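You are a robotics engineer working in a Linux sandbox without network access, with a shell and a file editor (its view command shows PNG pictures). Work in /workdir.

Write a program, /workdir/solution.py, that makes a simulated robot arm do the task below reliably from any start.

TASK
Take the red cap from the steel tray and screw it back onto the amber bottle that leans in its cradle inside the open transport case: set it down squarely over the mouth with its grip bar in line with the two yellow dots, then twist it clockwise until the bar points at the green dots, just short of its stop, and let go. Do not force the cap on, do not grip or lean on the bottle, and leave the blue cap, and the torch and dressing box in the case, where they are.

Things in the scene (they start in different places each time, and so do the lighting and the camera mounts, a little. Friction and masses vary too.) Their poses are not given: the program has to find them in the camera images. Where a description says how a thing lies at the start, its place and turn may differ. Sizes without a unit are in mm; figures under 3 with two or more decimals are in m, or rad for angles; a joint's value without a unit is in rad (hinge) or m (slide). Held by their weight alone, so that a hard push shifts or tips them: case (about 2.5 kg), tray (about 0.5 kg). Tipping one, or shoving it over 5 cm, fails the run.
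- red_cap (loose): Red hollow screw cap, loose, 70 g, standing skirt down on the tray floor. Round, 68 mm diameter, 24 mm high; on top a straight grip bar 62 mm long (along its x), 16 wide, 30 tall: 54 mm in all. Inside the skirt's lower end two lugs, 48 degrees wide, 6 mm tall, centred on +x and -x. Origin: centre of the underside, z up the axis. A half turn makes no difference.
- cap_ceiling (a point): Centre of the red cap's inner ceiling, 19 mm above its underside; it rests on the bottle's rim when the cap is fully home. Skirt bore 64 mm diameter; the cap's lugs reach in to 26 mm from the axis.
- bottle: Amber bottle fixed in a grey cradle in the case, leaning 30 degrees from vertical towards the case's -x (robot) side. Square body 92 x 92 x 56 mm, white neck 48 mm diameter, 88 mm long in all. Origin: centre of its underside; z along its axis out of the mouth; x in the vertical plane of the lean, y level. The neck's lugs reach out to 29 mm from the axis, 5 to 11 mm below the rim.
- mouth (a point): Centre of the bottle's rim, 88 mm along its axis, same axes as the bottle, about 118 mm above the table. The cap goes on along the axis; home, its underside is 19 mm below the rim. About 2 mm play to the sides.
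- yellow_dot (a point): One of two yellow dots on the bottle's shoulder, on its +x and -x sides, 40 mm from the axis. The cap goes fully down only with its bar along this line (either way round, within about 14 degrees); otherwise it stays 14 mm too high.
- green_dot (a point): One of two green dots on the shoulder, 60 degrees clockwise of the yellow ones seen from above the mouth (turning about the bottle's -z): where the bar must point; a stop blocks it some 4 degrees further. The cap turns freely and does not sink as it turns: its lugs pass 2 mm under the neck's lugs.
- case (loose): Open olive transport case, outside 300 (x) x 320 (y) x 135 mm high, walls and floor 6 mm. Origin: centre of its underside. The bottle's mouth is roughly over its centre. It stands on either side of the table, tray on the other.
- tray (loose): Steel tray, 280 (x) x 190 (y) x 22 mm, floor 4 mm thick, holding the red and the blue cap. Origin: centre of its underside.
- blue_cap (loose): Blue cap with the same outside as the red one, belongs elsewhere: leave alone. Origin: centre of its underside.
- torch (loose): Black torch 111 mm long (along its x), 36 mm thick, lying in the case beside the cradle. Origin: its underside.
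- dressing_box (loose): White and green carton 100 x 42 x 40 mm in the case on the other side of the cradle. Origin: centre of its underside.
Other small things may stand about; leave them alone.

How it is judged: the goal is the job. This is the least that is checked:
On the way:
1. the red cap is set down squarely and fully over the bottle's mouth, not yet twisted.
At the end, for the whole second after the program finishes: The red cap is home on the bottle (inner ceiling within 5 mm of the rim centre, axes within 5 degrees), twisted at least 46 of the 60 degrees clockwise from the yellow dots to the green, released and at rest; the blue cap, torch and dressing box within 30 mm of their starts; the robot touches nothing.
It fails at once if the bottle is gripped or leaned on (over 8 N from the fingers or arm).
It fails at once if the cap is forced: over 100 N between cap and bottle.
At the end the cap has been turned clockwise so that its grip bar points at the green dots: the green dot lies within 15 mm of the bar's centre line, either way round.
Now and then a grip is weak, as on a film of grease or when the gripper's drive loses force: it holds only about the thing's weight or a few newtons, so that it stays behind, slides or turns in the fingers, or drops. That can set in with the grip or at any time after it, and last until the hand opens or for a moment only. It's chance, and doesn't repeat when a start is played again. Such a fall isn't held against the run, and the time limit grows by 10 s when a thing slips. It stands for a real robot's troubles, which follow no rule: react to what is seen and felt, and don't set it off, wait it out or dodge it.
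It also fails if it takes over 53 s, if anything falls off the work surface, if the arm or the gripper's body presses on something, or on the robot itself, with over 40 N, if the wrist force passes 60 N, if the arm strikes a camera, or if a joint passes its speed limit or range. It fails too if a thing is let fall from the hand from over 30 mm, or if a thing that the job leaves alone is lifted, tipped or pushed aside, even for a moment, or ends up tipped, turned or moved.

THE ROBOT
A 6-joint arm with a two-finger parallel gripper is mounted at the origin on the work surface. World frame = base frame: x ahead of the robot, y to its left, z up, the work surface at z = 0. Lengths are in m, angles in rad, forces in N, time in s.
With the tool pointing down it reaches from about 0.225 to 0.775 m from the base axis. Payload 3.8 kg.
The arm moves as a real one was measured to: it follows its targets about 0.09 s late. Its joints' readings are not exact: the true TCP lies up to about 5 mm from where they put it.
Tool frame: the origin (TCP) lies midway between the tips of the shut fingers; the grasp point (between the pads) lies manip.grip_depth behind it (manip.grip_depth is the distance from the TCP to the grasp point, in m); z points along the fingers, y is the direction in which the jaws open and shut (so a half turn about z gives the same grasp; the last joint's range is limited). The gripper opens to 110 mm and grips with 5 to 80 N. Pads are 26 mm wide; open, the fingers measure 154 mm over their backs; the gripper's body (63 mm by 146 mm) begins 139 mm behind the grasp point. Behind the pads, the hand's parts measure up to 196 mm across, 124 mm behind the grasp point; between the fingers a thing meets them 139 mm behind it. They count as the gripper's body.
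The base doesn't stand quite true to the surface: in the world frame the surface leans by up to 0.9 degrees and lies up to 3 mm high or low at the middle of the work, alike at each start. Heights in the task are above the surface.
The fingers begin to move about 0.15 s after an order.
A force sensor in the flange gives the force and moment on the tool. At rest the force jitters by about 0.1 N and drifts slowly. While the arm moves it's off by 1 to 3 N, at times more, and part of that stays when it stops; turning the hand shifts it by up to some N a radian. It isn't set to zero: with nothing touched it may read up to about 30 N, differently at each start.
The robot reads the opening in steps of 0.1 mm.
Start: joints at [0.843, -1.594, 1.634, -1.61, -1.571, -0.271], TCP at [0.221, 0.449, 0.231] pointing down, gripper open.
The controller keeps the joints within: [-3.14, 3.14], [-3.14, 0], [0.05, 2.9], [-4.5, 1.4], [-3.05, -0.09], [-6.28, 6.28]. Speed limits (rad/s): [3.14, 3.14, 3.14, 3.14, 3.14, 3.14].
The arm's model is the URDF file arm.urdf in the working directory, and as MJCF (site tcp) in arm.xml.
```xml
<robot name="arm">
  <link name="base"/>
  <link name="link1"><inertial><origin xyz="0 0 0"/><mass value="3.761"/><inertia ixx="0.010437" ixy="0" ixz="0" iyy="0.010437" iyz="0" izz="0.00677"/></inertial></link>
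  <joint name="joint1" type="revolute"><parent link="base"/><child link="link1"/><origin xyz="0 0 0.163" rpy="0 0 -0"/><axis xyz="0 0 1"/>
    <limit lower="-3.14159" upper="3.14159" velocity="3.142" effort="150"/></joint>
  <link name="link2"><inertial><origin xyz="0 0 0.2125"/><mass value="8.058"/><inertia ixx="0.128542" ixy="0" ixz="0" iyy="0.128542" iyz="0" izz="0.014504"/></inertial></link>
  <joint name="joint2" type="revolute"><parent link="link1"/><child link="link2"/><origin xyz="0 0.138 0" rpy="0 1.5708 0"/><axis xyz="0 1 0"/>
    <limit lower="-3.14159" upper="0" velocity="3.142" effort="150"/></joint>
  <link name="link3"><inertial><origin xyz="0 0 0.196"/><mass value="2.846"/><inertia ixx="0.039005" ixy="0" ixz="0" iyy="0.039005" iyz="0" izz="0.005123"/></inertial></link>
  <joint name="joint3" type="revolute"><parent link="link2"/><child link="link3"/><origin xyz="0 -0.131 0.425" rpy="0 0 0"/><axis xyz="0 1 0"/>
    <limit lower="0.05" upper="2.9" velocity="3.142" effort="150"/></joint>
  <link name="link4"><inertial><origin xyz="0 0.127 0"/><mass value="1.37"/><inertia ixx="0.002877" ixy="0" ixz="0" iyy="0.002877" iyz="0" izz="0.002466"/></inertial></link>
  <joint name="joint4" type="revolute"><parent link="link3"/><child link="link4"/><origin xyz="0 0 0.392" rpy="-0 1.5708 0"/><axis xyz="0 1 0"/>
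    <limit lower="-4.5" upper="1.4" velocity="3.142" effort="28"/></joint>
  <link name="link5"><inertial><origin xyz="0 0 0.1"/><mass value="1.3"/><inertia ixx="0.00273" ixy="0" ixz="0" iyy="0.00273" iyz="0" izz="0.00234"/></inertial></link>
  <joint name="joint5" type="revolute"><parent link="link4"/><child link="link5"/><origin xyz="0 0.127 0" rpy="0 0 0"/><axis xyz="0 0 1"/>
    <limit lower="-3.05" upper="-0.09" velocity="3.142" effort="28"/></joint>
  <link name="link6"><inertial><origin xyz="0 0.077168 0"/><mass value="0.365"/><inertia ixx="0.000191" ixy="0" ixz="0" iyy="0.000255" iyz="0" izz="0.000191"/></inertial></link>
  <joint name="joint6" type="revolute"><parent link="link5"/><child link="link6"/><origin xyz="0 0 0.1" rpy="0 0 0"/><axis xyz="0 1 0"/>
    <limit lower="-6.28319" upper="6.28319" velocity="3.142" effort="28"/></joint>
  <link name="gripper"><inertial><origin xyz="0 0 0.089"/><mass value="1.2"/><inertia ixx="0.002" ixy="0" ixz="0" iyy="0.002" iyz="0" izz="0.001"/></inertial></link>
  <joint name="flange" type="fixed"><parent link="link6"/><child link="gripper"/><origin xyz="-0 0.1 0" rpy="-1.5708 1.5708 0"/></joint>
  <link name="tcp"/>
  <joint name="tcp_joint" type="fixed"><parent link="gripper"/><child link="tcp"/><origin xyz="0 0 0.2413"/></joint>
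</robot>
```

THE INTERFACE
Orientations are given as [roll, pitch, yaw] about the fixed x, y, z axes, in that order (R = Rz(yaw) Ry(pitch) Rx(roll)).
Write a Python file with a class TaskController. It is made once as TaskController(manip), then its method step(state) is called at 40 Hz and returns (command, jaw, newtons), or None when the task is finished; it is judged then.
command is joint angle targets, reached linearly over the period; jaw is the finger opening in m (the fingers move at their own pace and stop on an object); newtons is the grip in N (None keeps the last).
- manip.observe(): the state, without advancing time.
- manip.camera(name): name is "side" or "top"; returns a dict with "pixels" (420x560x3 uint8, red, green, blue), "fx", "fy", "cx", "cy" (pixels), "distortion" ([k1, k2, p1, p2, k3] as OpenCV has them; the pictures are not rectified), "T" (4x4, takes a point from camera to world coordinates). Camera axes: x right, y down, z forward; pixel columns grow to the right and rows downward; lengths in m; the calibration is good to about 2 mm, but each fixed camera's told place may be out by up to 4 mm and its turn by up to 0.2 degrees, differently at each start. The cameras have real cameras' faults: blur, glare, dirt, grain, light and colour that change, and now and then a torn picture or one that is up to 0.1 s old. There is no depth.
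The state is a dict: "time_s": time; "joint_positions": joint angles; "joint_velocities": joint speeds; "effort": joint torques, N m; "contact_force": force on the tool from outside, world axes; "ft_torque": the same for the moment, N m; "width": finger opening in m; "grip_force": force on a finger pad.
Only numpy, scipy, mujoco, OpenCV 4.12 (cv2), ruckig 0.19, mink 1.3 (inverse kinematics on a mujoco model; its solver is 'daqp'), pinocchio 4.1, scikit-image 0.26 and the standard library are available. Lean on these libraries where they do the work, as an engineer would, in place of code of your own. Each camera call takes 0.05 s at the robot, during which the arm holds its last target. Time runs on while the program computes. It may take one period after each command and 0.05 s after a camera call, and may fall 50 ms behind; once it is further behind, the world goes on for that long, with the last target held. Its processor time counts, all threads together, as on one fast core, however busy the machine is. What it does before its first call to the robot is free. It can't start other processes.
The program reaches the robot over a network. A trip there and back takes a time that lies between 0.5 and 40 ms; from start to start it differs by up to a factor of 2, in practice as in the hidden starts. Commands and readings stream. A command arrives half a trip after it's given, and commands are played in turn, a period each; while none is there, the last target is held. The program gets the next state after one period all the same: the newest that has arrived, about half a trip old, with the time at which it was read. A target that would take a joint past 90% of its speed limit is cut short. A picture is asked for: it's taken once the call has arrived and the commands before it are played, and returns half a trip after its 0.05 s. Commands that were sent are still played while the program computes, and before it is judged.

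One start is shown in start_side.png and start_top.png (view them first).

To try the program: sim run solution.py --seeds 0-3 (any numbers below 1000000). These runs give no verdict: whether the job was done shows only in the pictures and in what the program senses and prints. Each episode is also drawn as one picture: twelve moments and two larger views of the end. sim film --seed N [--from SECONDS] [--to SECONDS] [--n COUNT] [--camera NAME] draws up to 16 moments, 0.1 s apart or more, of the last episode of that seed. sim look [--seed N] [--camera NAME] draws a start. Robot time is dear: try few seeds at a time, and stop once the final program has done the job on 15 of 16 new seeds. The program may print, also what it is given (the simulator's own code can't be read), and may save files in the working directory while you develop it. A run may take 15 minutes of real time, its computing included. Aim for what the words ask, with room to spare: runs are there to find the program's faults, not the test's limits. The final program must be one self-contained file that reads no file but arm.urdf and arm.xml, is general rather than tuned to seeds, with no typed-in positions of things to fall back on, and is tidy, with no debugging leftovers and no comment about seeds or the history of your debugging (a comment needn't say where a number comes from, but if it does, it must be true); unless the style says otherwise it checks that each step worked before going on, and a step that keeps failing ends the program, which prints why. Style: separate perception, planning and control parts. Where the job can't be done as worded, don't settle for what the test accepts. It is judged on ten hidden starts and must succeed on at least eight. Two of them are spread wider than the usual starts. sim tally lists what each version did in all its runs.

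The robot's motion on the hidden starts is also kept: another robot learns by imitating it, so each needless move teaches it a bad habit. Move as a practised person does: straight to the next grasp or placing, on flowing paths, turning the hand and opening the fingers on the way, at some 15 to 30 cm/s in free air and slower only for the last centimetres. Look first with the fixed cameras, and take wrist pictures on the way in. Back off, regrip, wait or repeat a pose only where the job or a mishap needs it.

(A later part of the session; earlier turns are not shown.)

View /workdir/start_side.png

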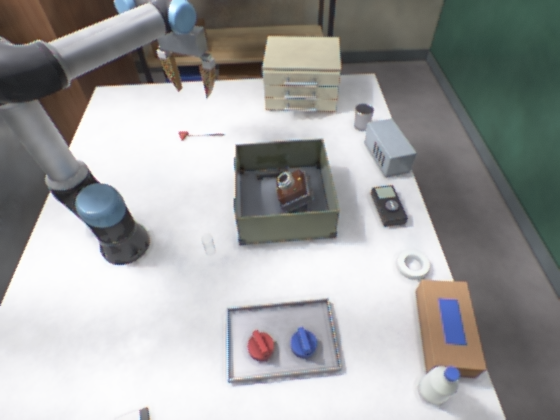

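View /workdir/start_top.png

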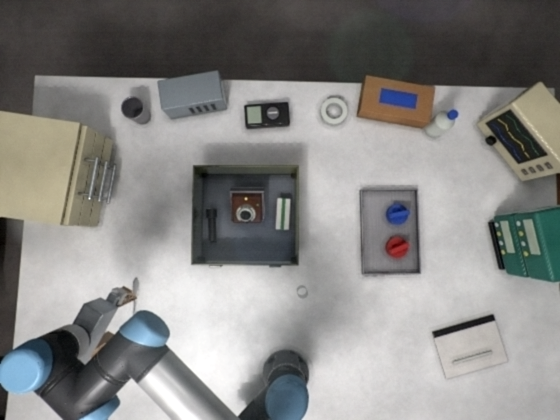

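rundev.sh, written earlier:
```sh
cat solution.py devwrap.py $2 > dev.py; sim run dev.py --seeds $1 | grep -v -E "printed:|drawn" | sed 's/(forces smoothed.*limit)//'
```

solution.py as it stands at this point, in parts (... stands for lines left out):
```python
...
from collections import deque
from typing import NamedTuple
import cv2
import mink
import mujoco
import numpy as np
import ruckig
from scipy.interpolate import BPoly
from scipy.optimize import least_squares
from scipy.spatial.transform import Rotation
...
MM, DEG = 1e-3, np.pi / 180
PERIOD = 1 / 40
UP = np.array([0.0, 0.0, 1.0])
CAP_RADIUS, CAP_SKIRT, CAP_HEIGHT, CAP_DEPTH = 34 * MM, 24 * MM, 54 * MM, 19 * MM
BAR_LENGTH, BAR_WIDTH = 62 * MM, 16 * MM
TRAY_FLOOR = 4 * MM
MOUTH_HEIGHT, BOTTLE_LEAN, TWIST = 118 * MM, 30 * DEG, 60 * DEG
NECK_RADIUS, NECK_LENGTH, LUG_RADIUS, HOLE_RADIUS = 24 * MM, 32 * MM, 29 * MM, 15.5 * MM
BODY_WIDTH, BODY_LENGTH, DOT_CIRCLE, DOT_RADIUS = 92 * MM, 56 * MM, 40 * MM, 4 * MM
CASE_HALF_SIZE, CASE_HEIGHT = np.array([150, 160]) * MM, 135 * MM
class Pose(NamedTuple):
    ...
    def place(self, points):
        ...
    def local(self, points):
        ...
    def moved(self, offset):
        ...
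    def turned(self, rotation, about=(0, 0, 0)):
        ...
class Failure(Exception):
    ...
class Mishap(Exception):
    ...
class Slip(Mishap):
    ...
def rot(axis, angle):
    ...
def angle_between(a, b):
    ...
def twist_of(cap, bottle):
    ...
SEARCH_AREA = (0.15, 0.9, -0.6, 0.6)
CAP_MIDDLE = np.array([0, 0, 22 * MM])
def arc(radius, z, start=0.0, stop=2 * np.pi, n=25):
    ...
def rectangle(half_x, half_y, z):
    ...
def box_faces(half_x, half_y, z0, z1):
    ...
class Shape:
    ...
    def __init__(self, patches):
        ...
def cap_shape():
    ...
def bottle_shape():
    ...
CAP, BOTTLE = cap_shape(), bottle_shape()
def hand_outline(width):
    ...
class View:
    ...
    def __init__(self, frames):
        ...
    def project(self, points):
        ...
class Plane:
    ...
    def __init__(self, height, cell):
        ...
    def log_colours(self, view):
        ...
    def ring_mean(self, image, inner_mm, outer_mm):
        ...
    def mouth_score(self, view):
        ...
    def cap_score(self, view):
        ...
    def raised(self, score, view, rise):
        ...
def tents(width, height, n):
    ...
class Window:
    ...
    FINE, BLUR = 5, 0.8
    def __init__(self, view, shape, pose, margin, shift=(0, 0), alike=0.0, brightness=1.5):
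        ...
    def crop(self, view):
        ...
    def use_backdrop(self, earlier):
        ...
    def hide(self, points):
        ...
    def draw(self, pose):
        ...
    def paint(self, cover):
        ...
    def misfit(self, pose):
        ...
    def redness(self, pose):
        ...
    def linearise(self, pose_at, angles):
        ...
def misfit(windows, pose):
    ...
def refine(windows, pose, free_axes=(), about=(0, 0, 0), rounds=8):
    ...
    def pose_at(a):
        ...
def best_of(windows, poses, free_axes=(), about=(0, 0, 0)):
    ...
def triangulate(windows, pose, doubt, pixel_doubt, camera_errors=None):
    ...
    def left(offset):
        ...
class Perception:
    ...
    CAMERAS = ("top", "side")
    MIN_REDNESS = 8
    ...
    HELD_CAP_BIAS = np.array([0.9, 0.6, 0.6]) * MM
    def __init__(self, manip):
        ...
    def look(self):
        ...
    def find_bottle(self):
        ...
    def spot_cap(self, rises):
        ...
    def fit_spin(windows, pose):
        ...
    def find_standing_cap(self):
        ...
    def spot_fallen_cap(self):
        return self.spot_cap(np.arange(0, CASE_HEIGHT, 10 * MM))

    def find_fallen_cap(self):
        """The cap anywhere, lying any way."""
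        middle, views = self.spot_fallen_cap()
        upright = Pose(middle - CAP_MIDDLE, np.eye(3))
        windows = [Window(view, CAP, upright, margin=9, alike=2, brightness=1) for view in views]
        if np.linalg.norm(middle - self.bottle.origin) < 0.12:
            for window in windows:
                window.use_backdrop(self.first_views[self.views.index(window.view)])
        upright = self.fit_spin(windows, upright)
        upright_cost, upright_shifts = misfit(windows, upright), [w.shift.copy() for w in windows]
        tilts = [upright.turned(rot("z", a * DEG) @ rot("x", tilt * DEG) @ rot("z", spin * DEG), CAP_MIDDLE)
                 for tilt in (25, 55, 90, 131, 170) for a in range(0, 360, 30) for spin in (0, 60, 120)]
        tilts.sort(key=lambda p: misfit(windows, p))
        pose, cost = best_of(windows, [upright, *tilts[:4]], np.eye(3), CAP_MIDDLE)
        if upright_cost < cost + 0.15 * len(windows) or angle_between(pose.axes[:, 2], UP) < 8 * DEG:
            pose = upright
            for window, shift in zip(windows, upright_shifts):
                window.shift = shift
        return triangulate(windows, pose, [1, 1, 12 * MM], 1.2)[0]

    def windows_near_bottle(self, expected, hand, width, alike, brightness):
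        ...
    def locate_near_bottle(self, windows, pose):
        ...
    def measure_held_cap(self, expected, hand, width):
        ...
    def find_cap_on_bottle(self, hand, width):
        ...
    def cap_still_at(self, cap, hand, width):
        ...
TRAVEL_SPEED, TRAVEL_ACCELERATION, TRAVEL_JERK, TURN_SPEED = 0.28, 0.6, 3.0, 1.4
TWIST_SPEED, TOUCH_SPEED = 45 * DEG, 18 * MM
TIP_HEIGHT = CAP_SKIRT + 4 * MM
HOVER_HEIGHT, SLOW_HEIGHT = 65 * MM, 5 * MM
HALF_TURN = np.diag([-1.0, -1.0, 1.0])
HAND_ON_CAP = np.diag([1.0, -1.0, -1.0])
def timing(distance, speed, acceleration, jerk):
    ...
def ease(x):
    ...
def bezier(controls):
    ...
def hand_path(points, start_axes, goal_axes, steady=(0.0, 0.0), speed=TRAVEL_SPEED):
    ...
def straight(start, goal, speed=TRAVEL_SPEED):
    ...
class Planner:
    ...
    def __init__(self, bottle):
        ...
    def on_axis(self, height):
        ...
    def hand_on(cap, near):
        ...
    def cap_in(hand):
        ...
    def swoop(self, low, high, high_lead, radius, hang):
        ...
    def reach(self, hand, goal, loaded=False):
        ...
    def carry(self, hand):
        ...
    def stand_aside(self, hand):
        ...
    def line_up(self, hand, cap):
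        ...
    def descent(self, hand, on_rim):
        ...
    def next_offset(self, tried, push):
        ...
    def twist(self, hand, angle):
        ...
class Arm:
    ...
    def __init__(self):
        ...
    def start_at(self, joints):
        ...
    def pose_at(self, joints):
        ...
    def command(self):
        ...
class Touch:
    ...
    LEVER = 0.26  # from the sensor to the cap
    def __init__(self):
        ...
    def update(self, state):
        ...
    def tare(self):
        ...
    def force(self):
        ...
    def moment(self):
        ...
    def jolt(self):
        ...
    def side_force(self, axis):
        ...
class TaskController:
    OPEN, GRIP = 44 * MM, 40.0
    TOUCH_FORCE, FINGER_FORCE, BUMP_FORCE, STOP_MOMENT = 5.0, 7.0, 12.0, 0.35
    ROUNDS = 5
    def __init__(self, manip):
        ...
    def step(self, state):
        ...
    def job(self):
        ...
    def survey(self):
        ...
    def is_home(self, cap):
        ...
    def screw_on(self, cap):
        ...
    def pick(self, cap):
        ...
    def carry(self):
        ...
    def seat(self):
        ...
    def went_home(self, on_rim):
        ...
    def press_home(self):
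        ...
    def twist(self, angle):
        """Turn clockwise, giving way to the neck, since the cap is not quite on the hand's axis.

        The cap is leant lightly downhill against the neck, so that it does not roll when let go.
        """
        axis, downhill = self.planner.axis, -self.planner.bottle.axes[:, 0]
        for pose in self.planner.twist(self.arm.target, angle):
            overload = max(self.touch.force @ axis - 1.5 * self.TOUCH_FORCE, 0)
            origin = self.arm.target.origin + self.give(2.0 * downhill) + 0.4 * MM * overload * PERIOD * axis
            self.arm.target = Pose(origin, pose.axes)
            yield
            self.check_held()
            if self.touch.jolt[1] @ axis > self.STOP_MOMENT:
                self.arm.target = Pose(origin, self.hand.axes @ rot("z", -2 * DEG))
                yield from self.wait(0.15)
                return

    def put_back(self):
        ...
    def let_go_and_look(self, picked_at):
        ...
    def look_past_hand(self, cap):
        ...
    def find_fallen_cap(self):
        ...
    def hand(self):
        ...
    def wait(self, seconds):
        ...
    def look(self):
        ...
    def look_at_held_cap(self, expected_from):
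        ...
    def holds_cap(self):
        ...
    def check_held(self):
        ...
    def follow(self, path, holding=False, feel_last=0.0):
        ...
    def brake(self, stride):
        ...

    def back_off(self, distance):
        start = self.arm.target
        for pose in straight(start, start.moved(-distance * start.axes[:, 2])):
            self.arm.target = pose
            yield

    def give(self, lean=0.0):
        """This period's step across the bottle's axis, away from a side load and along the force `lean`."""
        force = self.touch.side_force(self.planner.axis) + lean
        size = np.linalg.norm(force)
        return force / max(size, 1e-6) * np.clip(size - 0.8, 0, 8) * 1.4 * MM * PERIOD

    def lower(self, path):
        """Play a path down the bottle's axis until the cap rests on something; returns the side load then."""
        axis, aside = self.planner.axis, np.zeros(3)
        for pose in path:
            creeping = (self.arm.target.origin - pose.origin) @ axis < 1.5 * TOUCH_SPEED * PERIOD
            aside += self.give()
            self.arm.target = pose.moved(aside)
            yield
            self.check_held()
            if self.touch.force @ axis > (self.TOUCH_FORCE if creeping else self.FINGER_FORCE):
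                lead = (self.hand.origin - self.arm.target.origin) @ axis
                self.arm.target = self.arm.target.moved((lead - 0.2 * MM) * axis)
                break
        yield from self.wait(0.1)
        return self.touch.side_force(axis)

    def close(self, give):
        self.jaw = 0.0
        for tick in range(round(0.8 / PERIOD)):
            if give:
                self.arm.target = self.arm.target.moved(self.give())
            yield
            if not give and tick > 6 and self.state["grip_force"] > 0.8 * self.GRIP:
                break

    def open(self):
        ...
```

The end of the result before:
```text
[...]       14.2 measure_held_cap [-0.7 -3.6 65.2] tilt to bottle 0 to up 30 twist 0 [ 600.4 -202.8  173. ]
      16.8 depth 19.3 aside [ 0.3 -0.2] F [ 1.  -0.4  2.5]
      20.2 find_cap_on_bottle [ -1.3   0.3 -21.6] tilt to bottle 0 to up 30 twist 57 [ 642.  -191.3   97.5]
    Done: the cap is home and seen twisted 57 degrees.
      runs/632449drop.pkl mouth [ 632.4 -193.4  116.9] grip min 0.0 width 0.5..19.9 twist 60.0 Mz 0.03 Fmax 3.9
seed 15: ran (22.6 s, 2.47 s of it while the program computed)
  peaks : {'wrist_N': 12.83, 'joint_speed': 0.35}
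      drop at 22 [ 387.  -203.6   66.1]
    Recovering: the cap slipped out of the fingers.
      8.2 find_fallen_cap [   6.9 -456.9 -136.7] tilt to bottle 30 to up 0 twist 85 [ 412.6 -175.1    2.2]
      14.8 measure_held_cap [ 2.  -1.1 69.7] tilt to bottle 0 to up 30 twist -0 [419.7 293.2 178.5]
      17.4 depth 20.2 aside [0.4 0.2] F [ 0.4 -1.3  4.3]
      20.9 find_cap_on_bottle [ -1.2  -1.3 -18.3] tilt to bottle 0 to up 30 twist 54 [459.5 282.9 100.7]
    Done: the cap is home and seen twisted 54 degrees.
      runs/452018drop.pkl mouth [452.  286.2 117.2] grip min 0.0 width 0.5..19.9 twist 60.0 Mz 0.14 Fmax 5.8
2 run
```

```bash
cd /workdir; python - <<'E'
s=open('solution.py').read()
def rep(a,b,n=1):
    global s
    assert s.count(a)>=1,a
    s=s.replace(a,b)
rep('''on the hand's axis.

        The cap is leant lightly downhill against the neck, so that it does not roll when let go.
        """
        axis, downhill = self.planner.axis, -self.planner.bottle.axes[:, 0]
''','''on the hand's axis."""
        axis = self.planner.axis
''')
rep('self.give(2.0 * downhill)','self.give()')
rep('''    def give(self, lean=0.0):
        """This period's step across the bottle's axis, away from a side load and along the force `lean`."""
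        force = self.touch.side_force(self.planner.axis) + lean
''','''    def give(self):
        """This period's step across the bottle's axis, away from a side load."""
        force = self.touch.side_force(self.planner.axis)
''')
rep('np.arange(0, CASE_HEIGHT, 10 * MM))','np.r_[0, np.arange(30 * MM, CASE_HEIGHT, 10 * MM)])')
rep('[1, 1, 12 * MM]','[1, 1, 5 * MM]')
open('solution.py','w').write(s)
E
cat > f_off.py <<'E'

SUFFIX='off'
_B2=TaskController
Perception.HELD_CAP_BIAS=Perception.HELD_CAP_BIAS+np.array(OFF)*MM if 0 else Perception.HELD_CAP_BIAS
class TaskController(_B2):
    def twist(s,a):
        Perception.HELD_CAP_BIAS=B0
        yield from super().twist(a)
        yield from s.look(); s.eyes.find_cap_on_bottle(s.hand,s.state['width'])
B0=Perception.HELD_CAP_BIAS
E
(cat f_off.py; echo "Perception.HELD_CAP_BIAS=B0+np.array([5,0,0])*MM") > f1.py; sh rundev.sh 12 f1.py
(cat f_off.py; echo "Perception.HELD_CAP_BIAS=B0+np.array([-3,4.5,0])*MM") > f1.py; sh rundev.sh 15 f1.py
cat > f_swing.py <<'E'

SUFFIX='swing'
_B2=TaskController
class TaskController(_B2):
    first=True
    def pick(s,cap):
        if s.first:
            s.first=False; cap=cap.turned(rot('y',SW*DEG),np.array([0,0,.042])).moved(UP*.004)
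        yield from super().pick(cap)
E
(cat f_swing.py; echo "SW=20") > f1.py; sh rundev.sh 13,15 f1.py
(sed 's/<.2:/<.5:/' f_drop.py; echo "DROP=[1]") > f1.py; sh rundev.sh 12 f1.py
(cat f_drop.py; echo "DROP=[85]") > f1.py; sh rundev.sh 13,14 f1.py
```

```text
seed 12: ran (14.61 s, 0.82 s of it while the program computed)
  peaks : {'wrist_N': 8.95, 'joint_speed': 0.43}
      6.6 measure_held_cap [-8.6 -3.8 64. ] tilt to bottle 0 to up 30 twist 0 [ 515.  -152.5  169.8]
      9.0 depth 17.4 aside [-1.6 -0.6] F [0.2 0.  2. ]
      11.3 find_cap_on_bottle [  4.3  -0.6 -17. ] tilt to bottle 0 to up 30 twist 62 [ 566.4 -157.5  106. ]
      13.1 find_cap_on_bottle [ -0.4  -2.1 -17.1] tilt to bottle 0 to up 30 twist 53 [ 562.2 -158.4  103.6]
    Done: the cap is home and seen twisted 53 degrees.
      runs/554487off.pkl mouth [ 554.5 -155.   118.7] grip min 40.0 width 13.8..13.9 twist 60.0 Mz 0.41 Fmax 8.0
1 run
seed 15: ran (17.21 s, 0.78 s of it while the program computed)
  peaks : {'wrist_N': 12.42, 'joint_speed': 0.35}
      7.6 measure_held_cap [ 4.9 -5.5 68.3] tilt to bottle 0 to up 30 twist -0 [421.7 288.2 178.7]
      9.4 depth 6.5 aside [0.4 0.2] F [-0.3  0.2  5.4]
      11.5 depth 20.3 aside [ 2.6 -2. ] F [ 1.3 -0.7  3.5]
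      13.8 find_cap_on_bottle [  1.1   1.8 -19.1] tilt to bottle 0 to up 30 twist 60 [462.7 285.4 101.1]
      15.6 find_cap_on_bottle [ -1.   -1.3 -18.1] tilt to bottle 0 to up 30 twist 53 [459.6 282.9 101. ]
    Done: the cap is home and seen twisted 53 degrees.
      runs/452018off.pkl mouth [452.  286.2 117.2] grip min 40.0 width 13.9..14.0 twist 60.0 Mz 0.05 Fmax 3.8
1 run
seed 13: ran (50.23 s, 5.09 s of it while the program computed)
  peaks : {'wrist_N': 14.42, 'joint_speed': 0.4}
      6.6 measure_held_cap [ 9.5 -1.6 63.1] tilt to bottle 0 to up 30 twist 0 [ 561.1 -196.9  177.9]
      7.6 depth -8.7 aside [-0.7  0. ] F [-1.8 -1.1  0.3]
      9.1 depth 11.1 aside [-3.5  0. ] F [-1.7  0.6  7. ]
      9.5 measure_held_cap [ -1.9   0.6 -12.3] tilt to bottle 0 to up 30 twist 0 [ 589.  -197.9  106.8]
      12.9 find_cap_on_bottle None
      15.9 find_fallen_cap [-125.6    0.9  -59.2] tilt to bottle 30 to up 0 twist 33 [ 505.9 -188.1    4.4]
      22.3 measure_held_cap [-26.1  13.1  75.7] tilt to bottle 32 to up 2 twist 0 [ 525.9 -178.1  170.9]
      25.1 depth -11.3 aside [-5.9 -2. ] F [-4.4 -1.3 -0.1]
      25.7 depth -5.7 aside [-2.  -2.6] F [-5.4 -1.3  7.8]
      26.1 depth -5.4 aside [-4.4 -2.7] F [-2.3  1.4  4.3]
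      26.7 depth -4.3 aside [-5.8 -0.6] F [-4.7 -0.8  5. ]
      28.1 measure_held_cap [13.2 -3.1 64.7] tilt to bottle 32 to up 62 twist 0 [ 563.3 -198.7  181.1]
      31.7 depth 5.3 aside [8.9 1.7] F [-0.4 -1.7  7.5]
      33.0 depth 5.2 aside [6.  0.3] F [-0.5 -1.1  7.7]
      34.2 depth 5.3 aside [7.8 3.5] F [2.1 2.  1.5]
      35.6 depth 7.9 aside [6.9 6.5] F [1.9 3.1 2.9]
    Recovering: the cap would not go on as it was held.
      44.0 find_fallen_cap [-150.2  447.   -48.7] tilt to bottle 30 to up 0 twist -6 [530.6 258.2   1.1]
    Stopped: the hand met something while carrying the cap.
      runs/584466swing.pkl mouth [ 584.5 -198.   118.4] grip min 37.1 width 13.8..18.6 twist 60.0 Mz 0.31 Fmax 11.5
seed 15: ran (20.38 s, 0.91 s of it while the program computed)
  peaks : {'wrist_N': 12.28, 'joint_speed': 0.36}
      7.5 measure_held_cap [-11.9  -1.1  66.2] tilt to bottle 20 to up 10 twist -0 [409.7 295.7 168.5]
      11.2 depth 21.2 aside [-5.4  0.1] F [-0.7 -1.4  8.1]
    Recovering: the cap has swung in the fingers and needs a square grip to be twisted.
      12.8 find_cap_on_bottle [ -0.   -0.9 -12.4] tilt to bottle 0 to up 30 twist -1 [457.8 283.8 106.5]
      18.8 find_cap_on_bottle [ -1.3  -1.5 -17.8] tilt to bottle 0 to up 30 twist 53 [459.2 282.9 101.1]
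    Done: the cap is home and seen twisted 53 degrees.
      runs/452018swing.pkl mouth [452.  286.2 117.2] grip min 21.1 width 13.2..14.6 twist 60.9 Mz 0.14 Fmax 5.9
2 run
seed 12: ran (23.07 s, 2.88 s of it while the program computed)
  peaks : {'wrist_N': 10.79, 'joint_speed': 0.43}
      drop at 1 [617.1 287.2  31.3]
    Recovering: the cap slipped out of the fingers.
      7.7 find_fallen_cap [-66.7 445.8 -95. ] tilt to bottle 30 to up 0 twist 53 [616.  286.7   3.1]
      15.6 measure_held_cap [-3.5 -4.  64.6] tilt to bottle 0 to up 30 twist 0 [ 519.  -153.3  172.8]
      18.0 depth 17.1 aside [ 0.4 -0.2] F [ 1.7 -1.4  1.7]
      21.4 find_cap_on_bottle [ -0.4  -1.9 -17.5] tilt to bottle 0 to up 30 twist 54 [ 562.5 -158.2  103.3]
    Done: the cap is home and seen twisted 54 degrees.
      runs/554487drop.pkl mouth [ 554.5 -155.   118.7] grip min 0.0 width 0.5..20.0 twist 60.0 Mz 0.25 Fmax 3.5
1 run
seed 13: ran (39.34 s, 5.34 s of it while the program computed)
  peaks : {'wrist_N': 39.06, 'joint_speed': 0.8}
      drop at 85 [ 524.  -120.6  224.8]
    Recovering: the cap slipped out of the fingers.
      6.7 find_cap_on_bottle None
      9.8 find_fallen_cap [-143.4  -28.3  -44.7] tilt to bottle 30 to up 0 twist 23 [ 480.1 -214.5    8. ]
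    Recovering: the fingers met something on the way to the cap.
      15.5 find_cap_on_bottle None
      18.2 find_fallen_cap [-251.3   64.2  175.8] tilt to bottle 11 to up 40 twist -31 [288.3 -99.3 145. ]
    Recovering: the fingers met something on the way to the cap.
      24.0 find_fallen_cap [-292.6   89.2  175.4] tilt to bottle 30 to up 0 twist 87 [255.8 -70.3 124. ]
      31.3 measure_held_cap [  8.5 -12.8  68.8] tilt to bottle 0 to up 30 twist 0 [ 556.1 -207.7  182.3]
      31.9 depth -37.2 aside [ 2.1 -2.9] F [-2.6 -0.8 -0.1]
      32.3 depth -34.8 aside [ 1.3 -2. ] F [0.7 0.2 5.7]
      32.6 depth -34.8 aside [ 1.  -1.7] F [0.8 0.3 7.1]
      33.0 depth -33.8 aside [ 2.4 -1.9] F [ 0.1  0.4 11.2]
      33.5 measure_held_cap [ 5.9 -0.3 37. ] tilt to bottle 0 to up 30 twist -0 [ 571.1 -196.7  153.4]
      33.8 depth -36.4 aside [ 6.3 -0.5] F [-0.4  0.8  9.3]
      34.1 depth -36.6 aside [ 6.4 -0.4] F [-0.5  0.5  5.5]
      34.4 depth -36.0 aside [ 7.3 -0.6] F [-1.6  0.3  6.6]
      34.6 depth -36.2 aside [ 7.7 -0.7] F [-1.5  0.2  3.8]
    Stopped: the hand met something while taking the cap back.
      runs/584466drop.pkl mouth [ 584.5 -198.   118.4] grip min 0.0 width 0.5..19.9 []
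seed 14: stopped at 14.37 s: the force at the wrist passed 60 N (14.37 s, 2.45 s of it while the program computed)
  peaks : {'wrist_N': 73.42, 'joint_speed': 0.6}
      drop at 85 [ 576.  -194.4  212.7]
    Recovering: the cap slipped out of the fingers.
      7.3 find_cap_on_bottle None
      10.4 find_fallen_cap [-112.    -5.3  -64.2] tilt to bottle 58 to up 28 twist 83 [ 569.5 -210.1    5.3]
2 run
```

```bash
cd /workdir; sim film --seed 14 --from 4.5 --to 14.4 --n 12 --camera top; sim film --seed 13 --from 9 --to 24 --n 12 --camera side
cat > looks.py <<'E'
import pickle,glob,sys
from solution import *
T=[]
for f in sys.argv[1:]:
    log,L,b=pickle.load(open(f,'rb')); b=Pose(*b)
    for t,g,V,h,w in L[1:9]:
        row=[]
        for fr in V:
            v=View([fr]*3); c=(v.project(b.origin+[-.05,0,0])).astype(int)-50
            a=v.image[c[1]:c[1]+100,c[0]:c[0]+100,::-1]; a=np.clip(a/np.percentile(a,97),0,1)**.7*255
            a=cv2.resize(a,(320,320),interpolation=cv2.INTER_CUBIC).clip(0,255).astype(np.uint8).copy()
            cv2.putText(a,'%s %.1f'%(f[5:],t),(3,14),0,.45,(0,255,255)); row.append(a)
        T.append(np.hstack(row))
while len(T)%3: T.append(T[0]*0)
cv2.imwrite('h.png',np.vstack([np.hstack(T[i:i+3]) for i in range(0,len(T),3)]))
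E
python looks.py runs/584466swing.pkl runs/584466drop.pkl runs/554487drop.pkl; ls -t pics | head -3
```

View /workdir/h.png

```text
picture: /workdir/pics/part_0_14.png
picture: /workdir/pics/part_1_13.png
part_1_13.png
part_0_14.png
film_50_14.png
```

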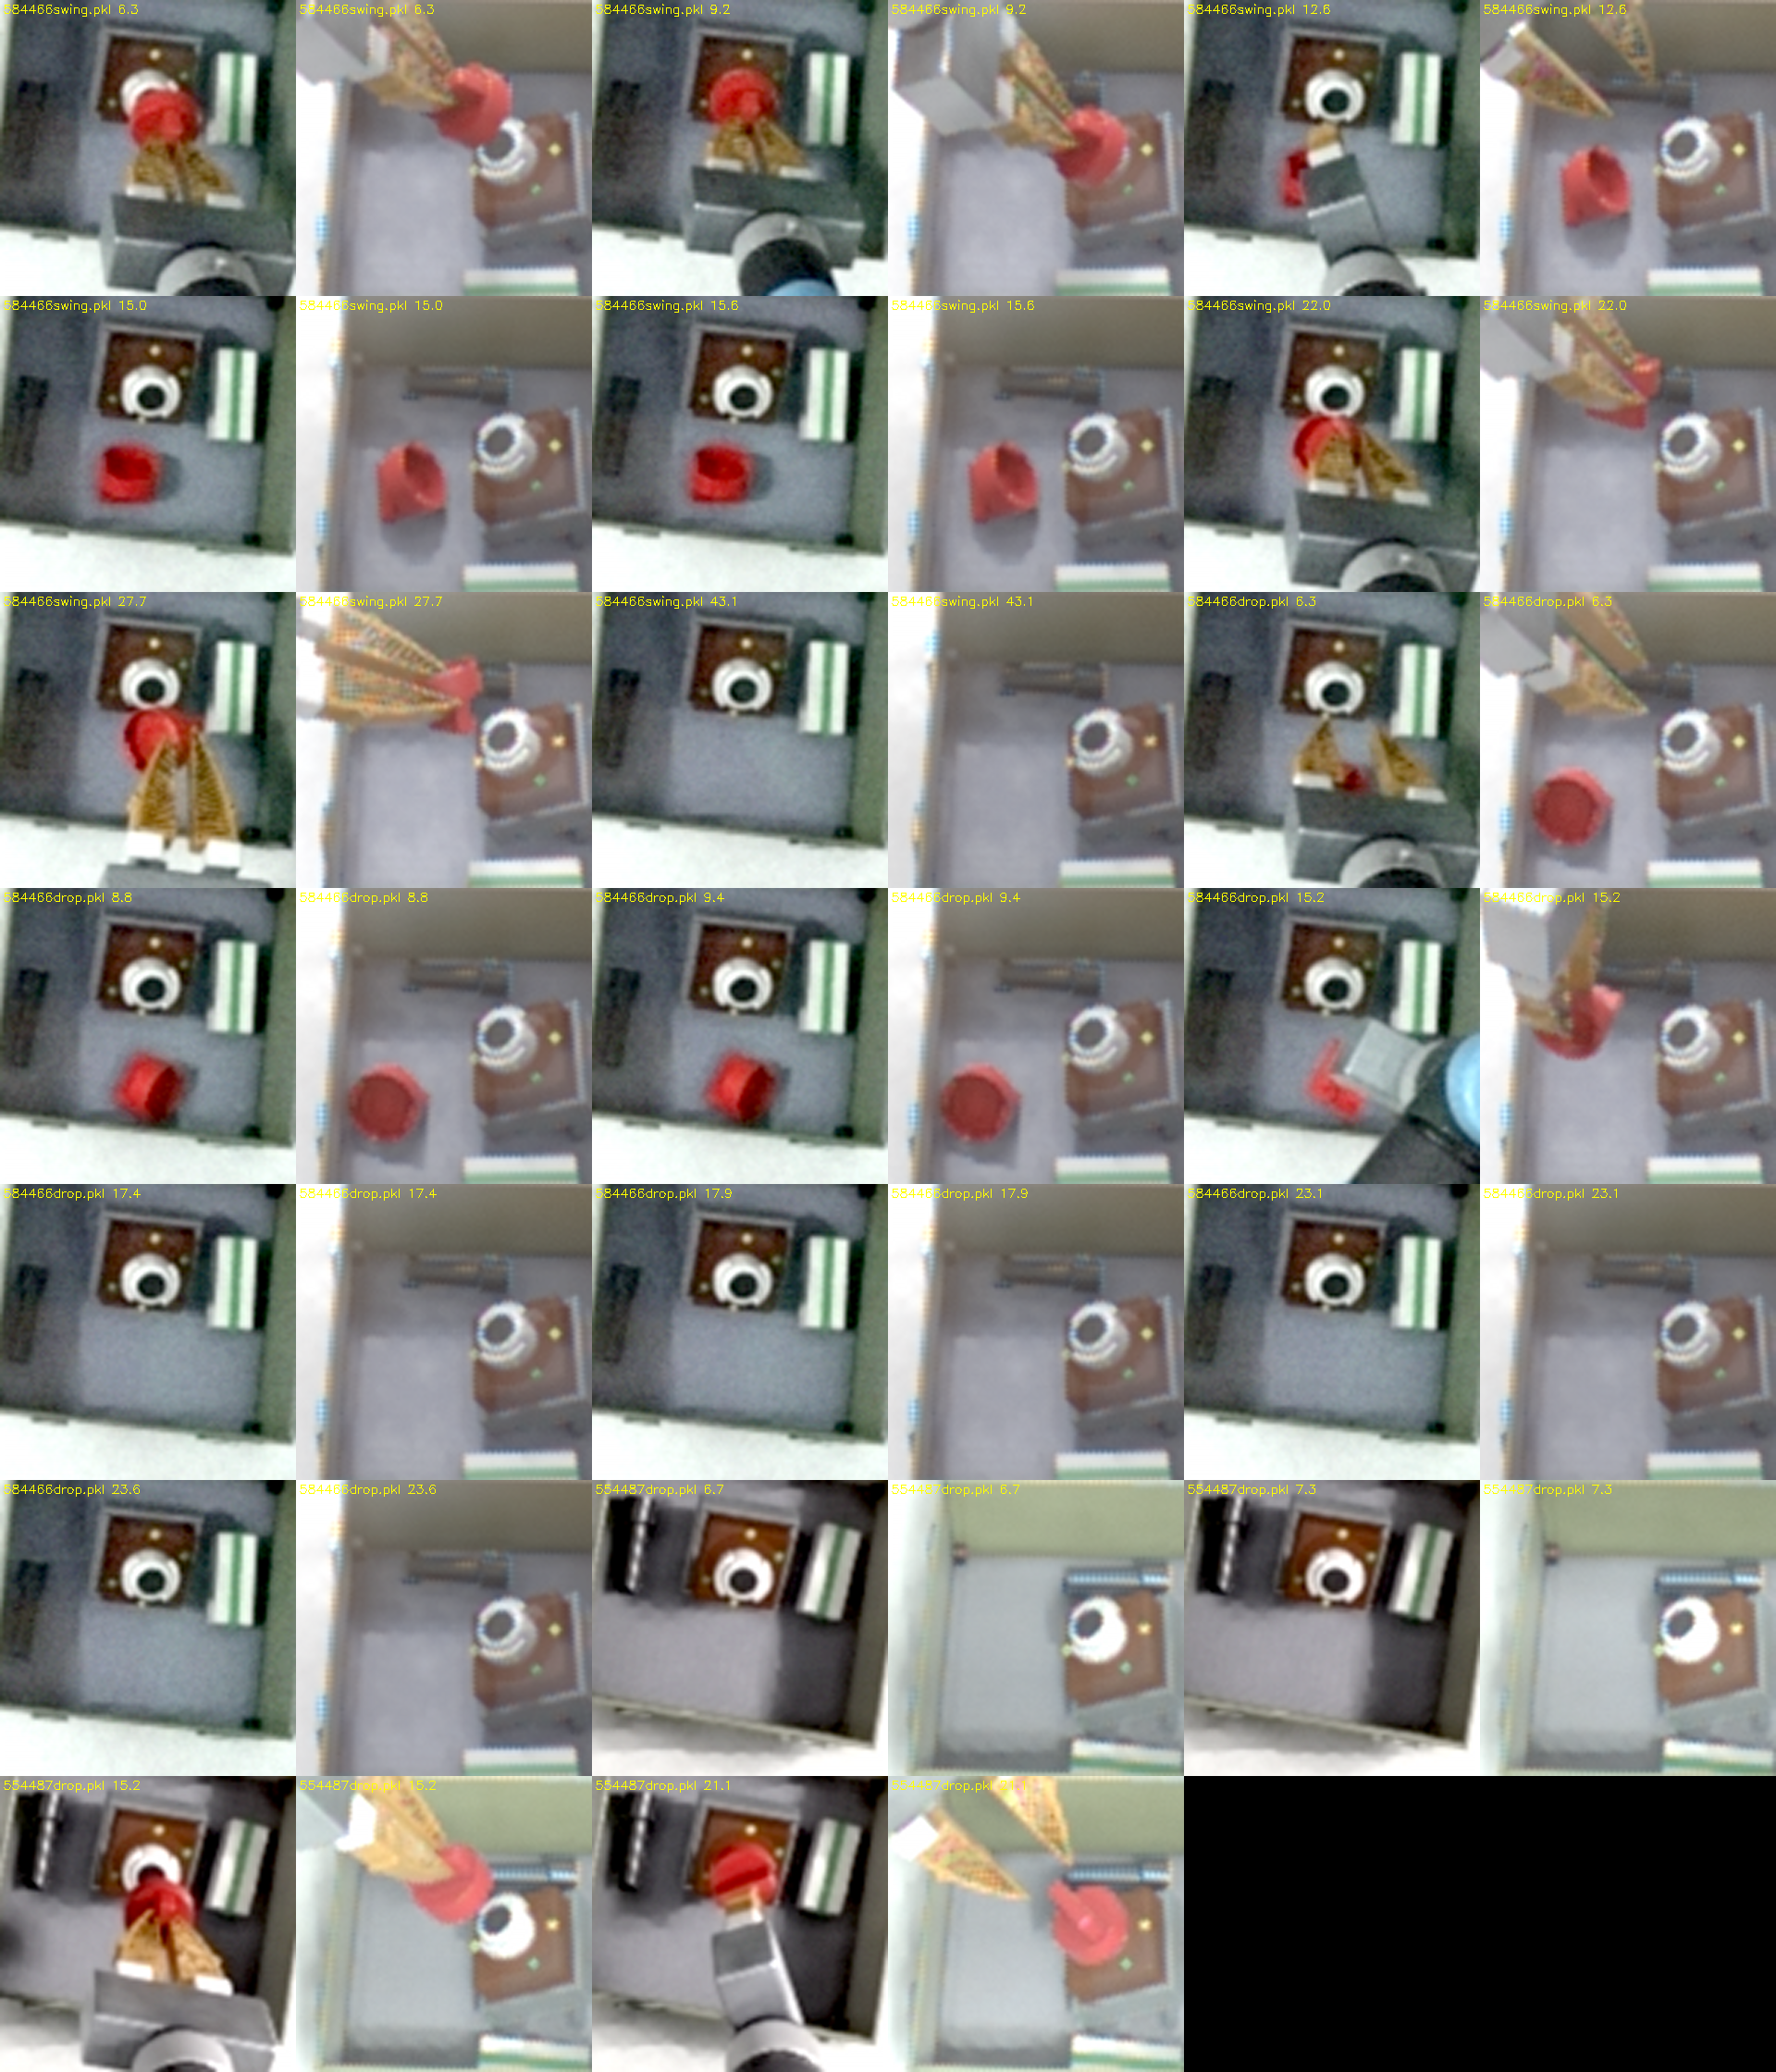

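```bash
cd /workdir; cat > fall.py <<'E'
import os; os.environ['OPENBLAS_NUM_THREADS']='1'
import pickle,glob,time,sys
from solution import *
np.set_printoptions(precision=2,suppress=True,linewidth=200)
def load(f):
    log,L,b=pickle.load(open(f,'rb')); P=Perception(None); vs=lambda i:[View([x]*3) for x in L[i][2]]
    P.views=vs(0); P.find_bottle(); P.find_standing_cap(); return P,L,vs
S=[('584466swing',5),('584466drop',3),('632449drop',3),('452018drop',2),('554487drop',2),('584466swing',8)]
if __name__=='__main__':
  T=[]
  for n,i in S:
    P,L,vs=load(f'runs/{n}.pkl'); P.views=vs(i)
    middle,views=P.spot_fallen_cap(); up=Pose(middle-CAP_MIDDLE,np.eye(3)); print(n,L[i][0],len(views),middle)
    for alike,br in ((2,1),(10,.6),(2,.4)):
        r=[]
        for tilt,spins in ((0,(0,)),(25,(0,90)),(90,(0,45,90,135)),(131,(0,)),(180,(0,))):
            W=[Window(v,CAP,up,9,alike=alike,brightness=br) for v in views]
            if np.linalg.norm(middle-P.bottle.origin)<.12:
                for w in W: w.use_backdrop(P.first_views[P.views.index(w.view)])
            refine(W,up,rounds=3)
            H=[up.turned(rot('z',a*DEG)@rot('x',tilt*DEG)@rot('z',s*DEG),CAP_MIDDLE) for a in range(0,360,20) for s in spins]
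            H.sort(key=lambda p:misfit(W,p)); best=[]
            p,c=best_of(W,H[:1],UP@H[0].axes,CAP_MIDDLE); r.append(c)
        print('  ',alike,br,np.array(r)-r[0])
    row=[]
    for v in P.views:
        c=v.project(middle).astype(int)-20; a=v.image[c[1]:c[1]+40,c[0]:c[0]+40,::-1]; a=np.clip(a/np.percentile(a,99),0,1)**.7*255
        row.append(cv2.resize(a,(240,240),interpolation=cv2.INTER_CUBIC).clip(0,255).astype(np.uint8))
    T.append(np.vstack(row))
  cv2.imwrite('h.png',np.hstack(T))
E
python fall.py
```

View /workdir/h.png

```text
584466swing 15.6 2 [ 0.51 -0.18  0.03]
   2 1 [ 0.    0.    0.25 -0.11  0.19]
   10 0.6 [ 0.   -0.01  0.15 -0.24  0.17]
   2 0.4 [ 0.    0.03  0.19 -0.21  0.22]
584466drop 9.4417 2 [ 0.48 -0.21  0.03]
   2 1 [ 0.    0.09  0.13 -0.03  0.8 ]
   10 0.6 [ 0.    0.11  0.17 -0.05  1.09]
   2 0.4 [ 0.    0.02  0.17 -0.    1.27]
632449drop 13.8917 2 [ 0.6  -0.2   0.16]
   2 1 [0.   0.02 0.02 0.32 0.64]
   10 0.6 [ 0.   -0.1   0.03  0.52  0.86]
   2 0.4 [ 0.   -0.19  0.04  0.7   1.07]
452018drop 7.8917 2 [ 0.41 -0.18  0.03]
   2 1 [0.   0.28 0.43 0.77 0.58]
   10 0.6 [0.   0.51 0.63 1.05 0.84]
   2 0.4 [0.   0.73 0.86 1.38 1.09]
554487drop 7.3167 2 [0.61 0.28 0.03]
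   2 1 [0.   0.41 0.93 1.06 0.91]
   10 0.6 [0.   0.65 0.9  1.19 1.28]
   2 0.4 [0.   0.63 1.16 1.39 1.6 ]
584466swing 43.075 2 [0.53 0.26 0.03]
   2 1 [ 0.   -0.01  0.17 -0.17  0.21]
   10 0.6 [ 0.   -0.09  0.08 -0.21  0.2 ]
   2 0.4 [ 0.    0.04  0.19 -0.06  0.5 ]
```

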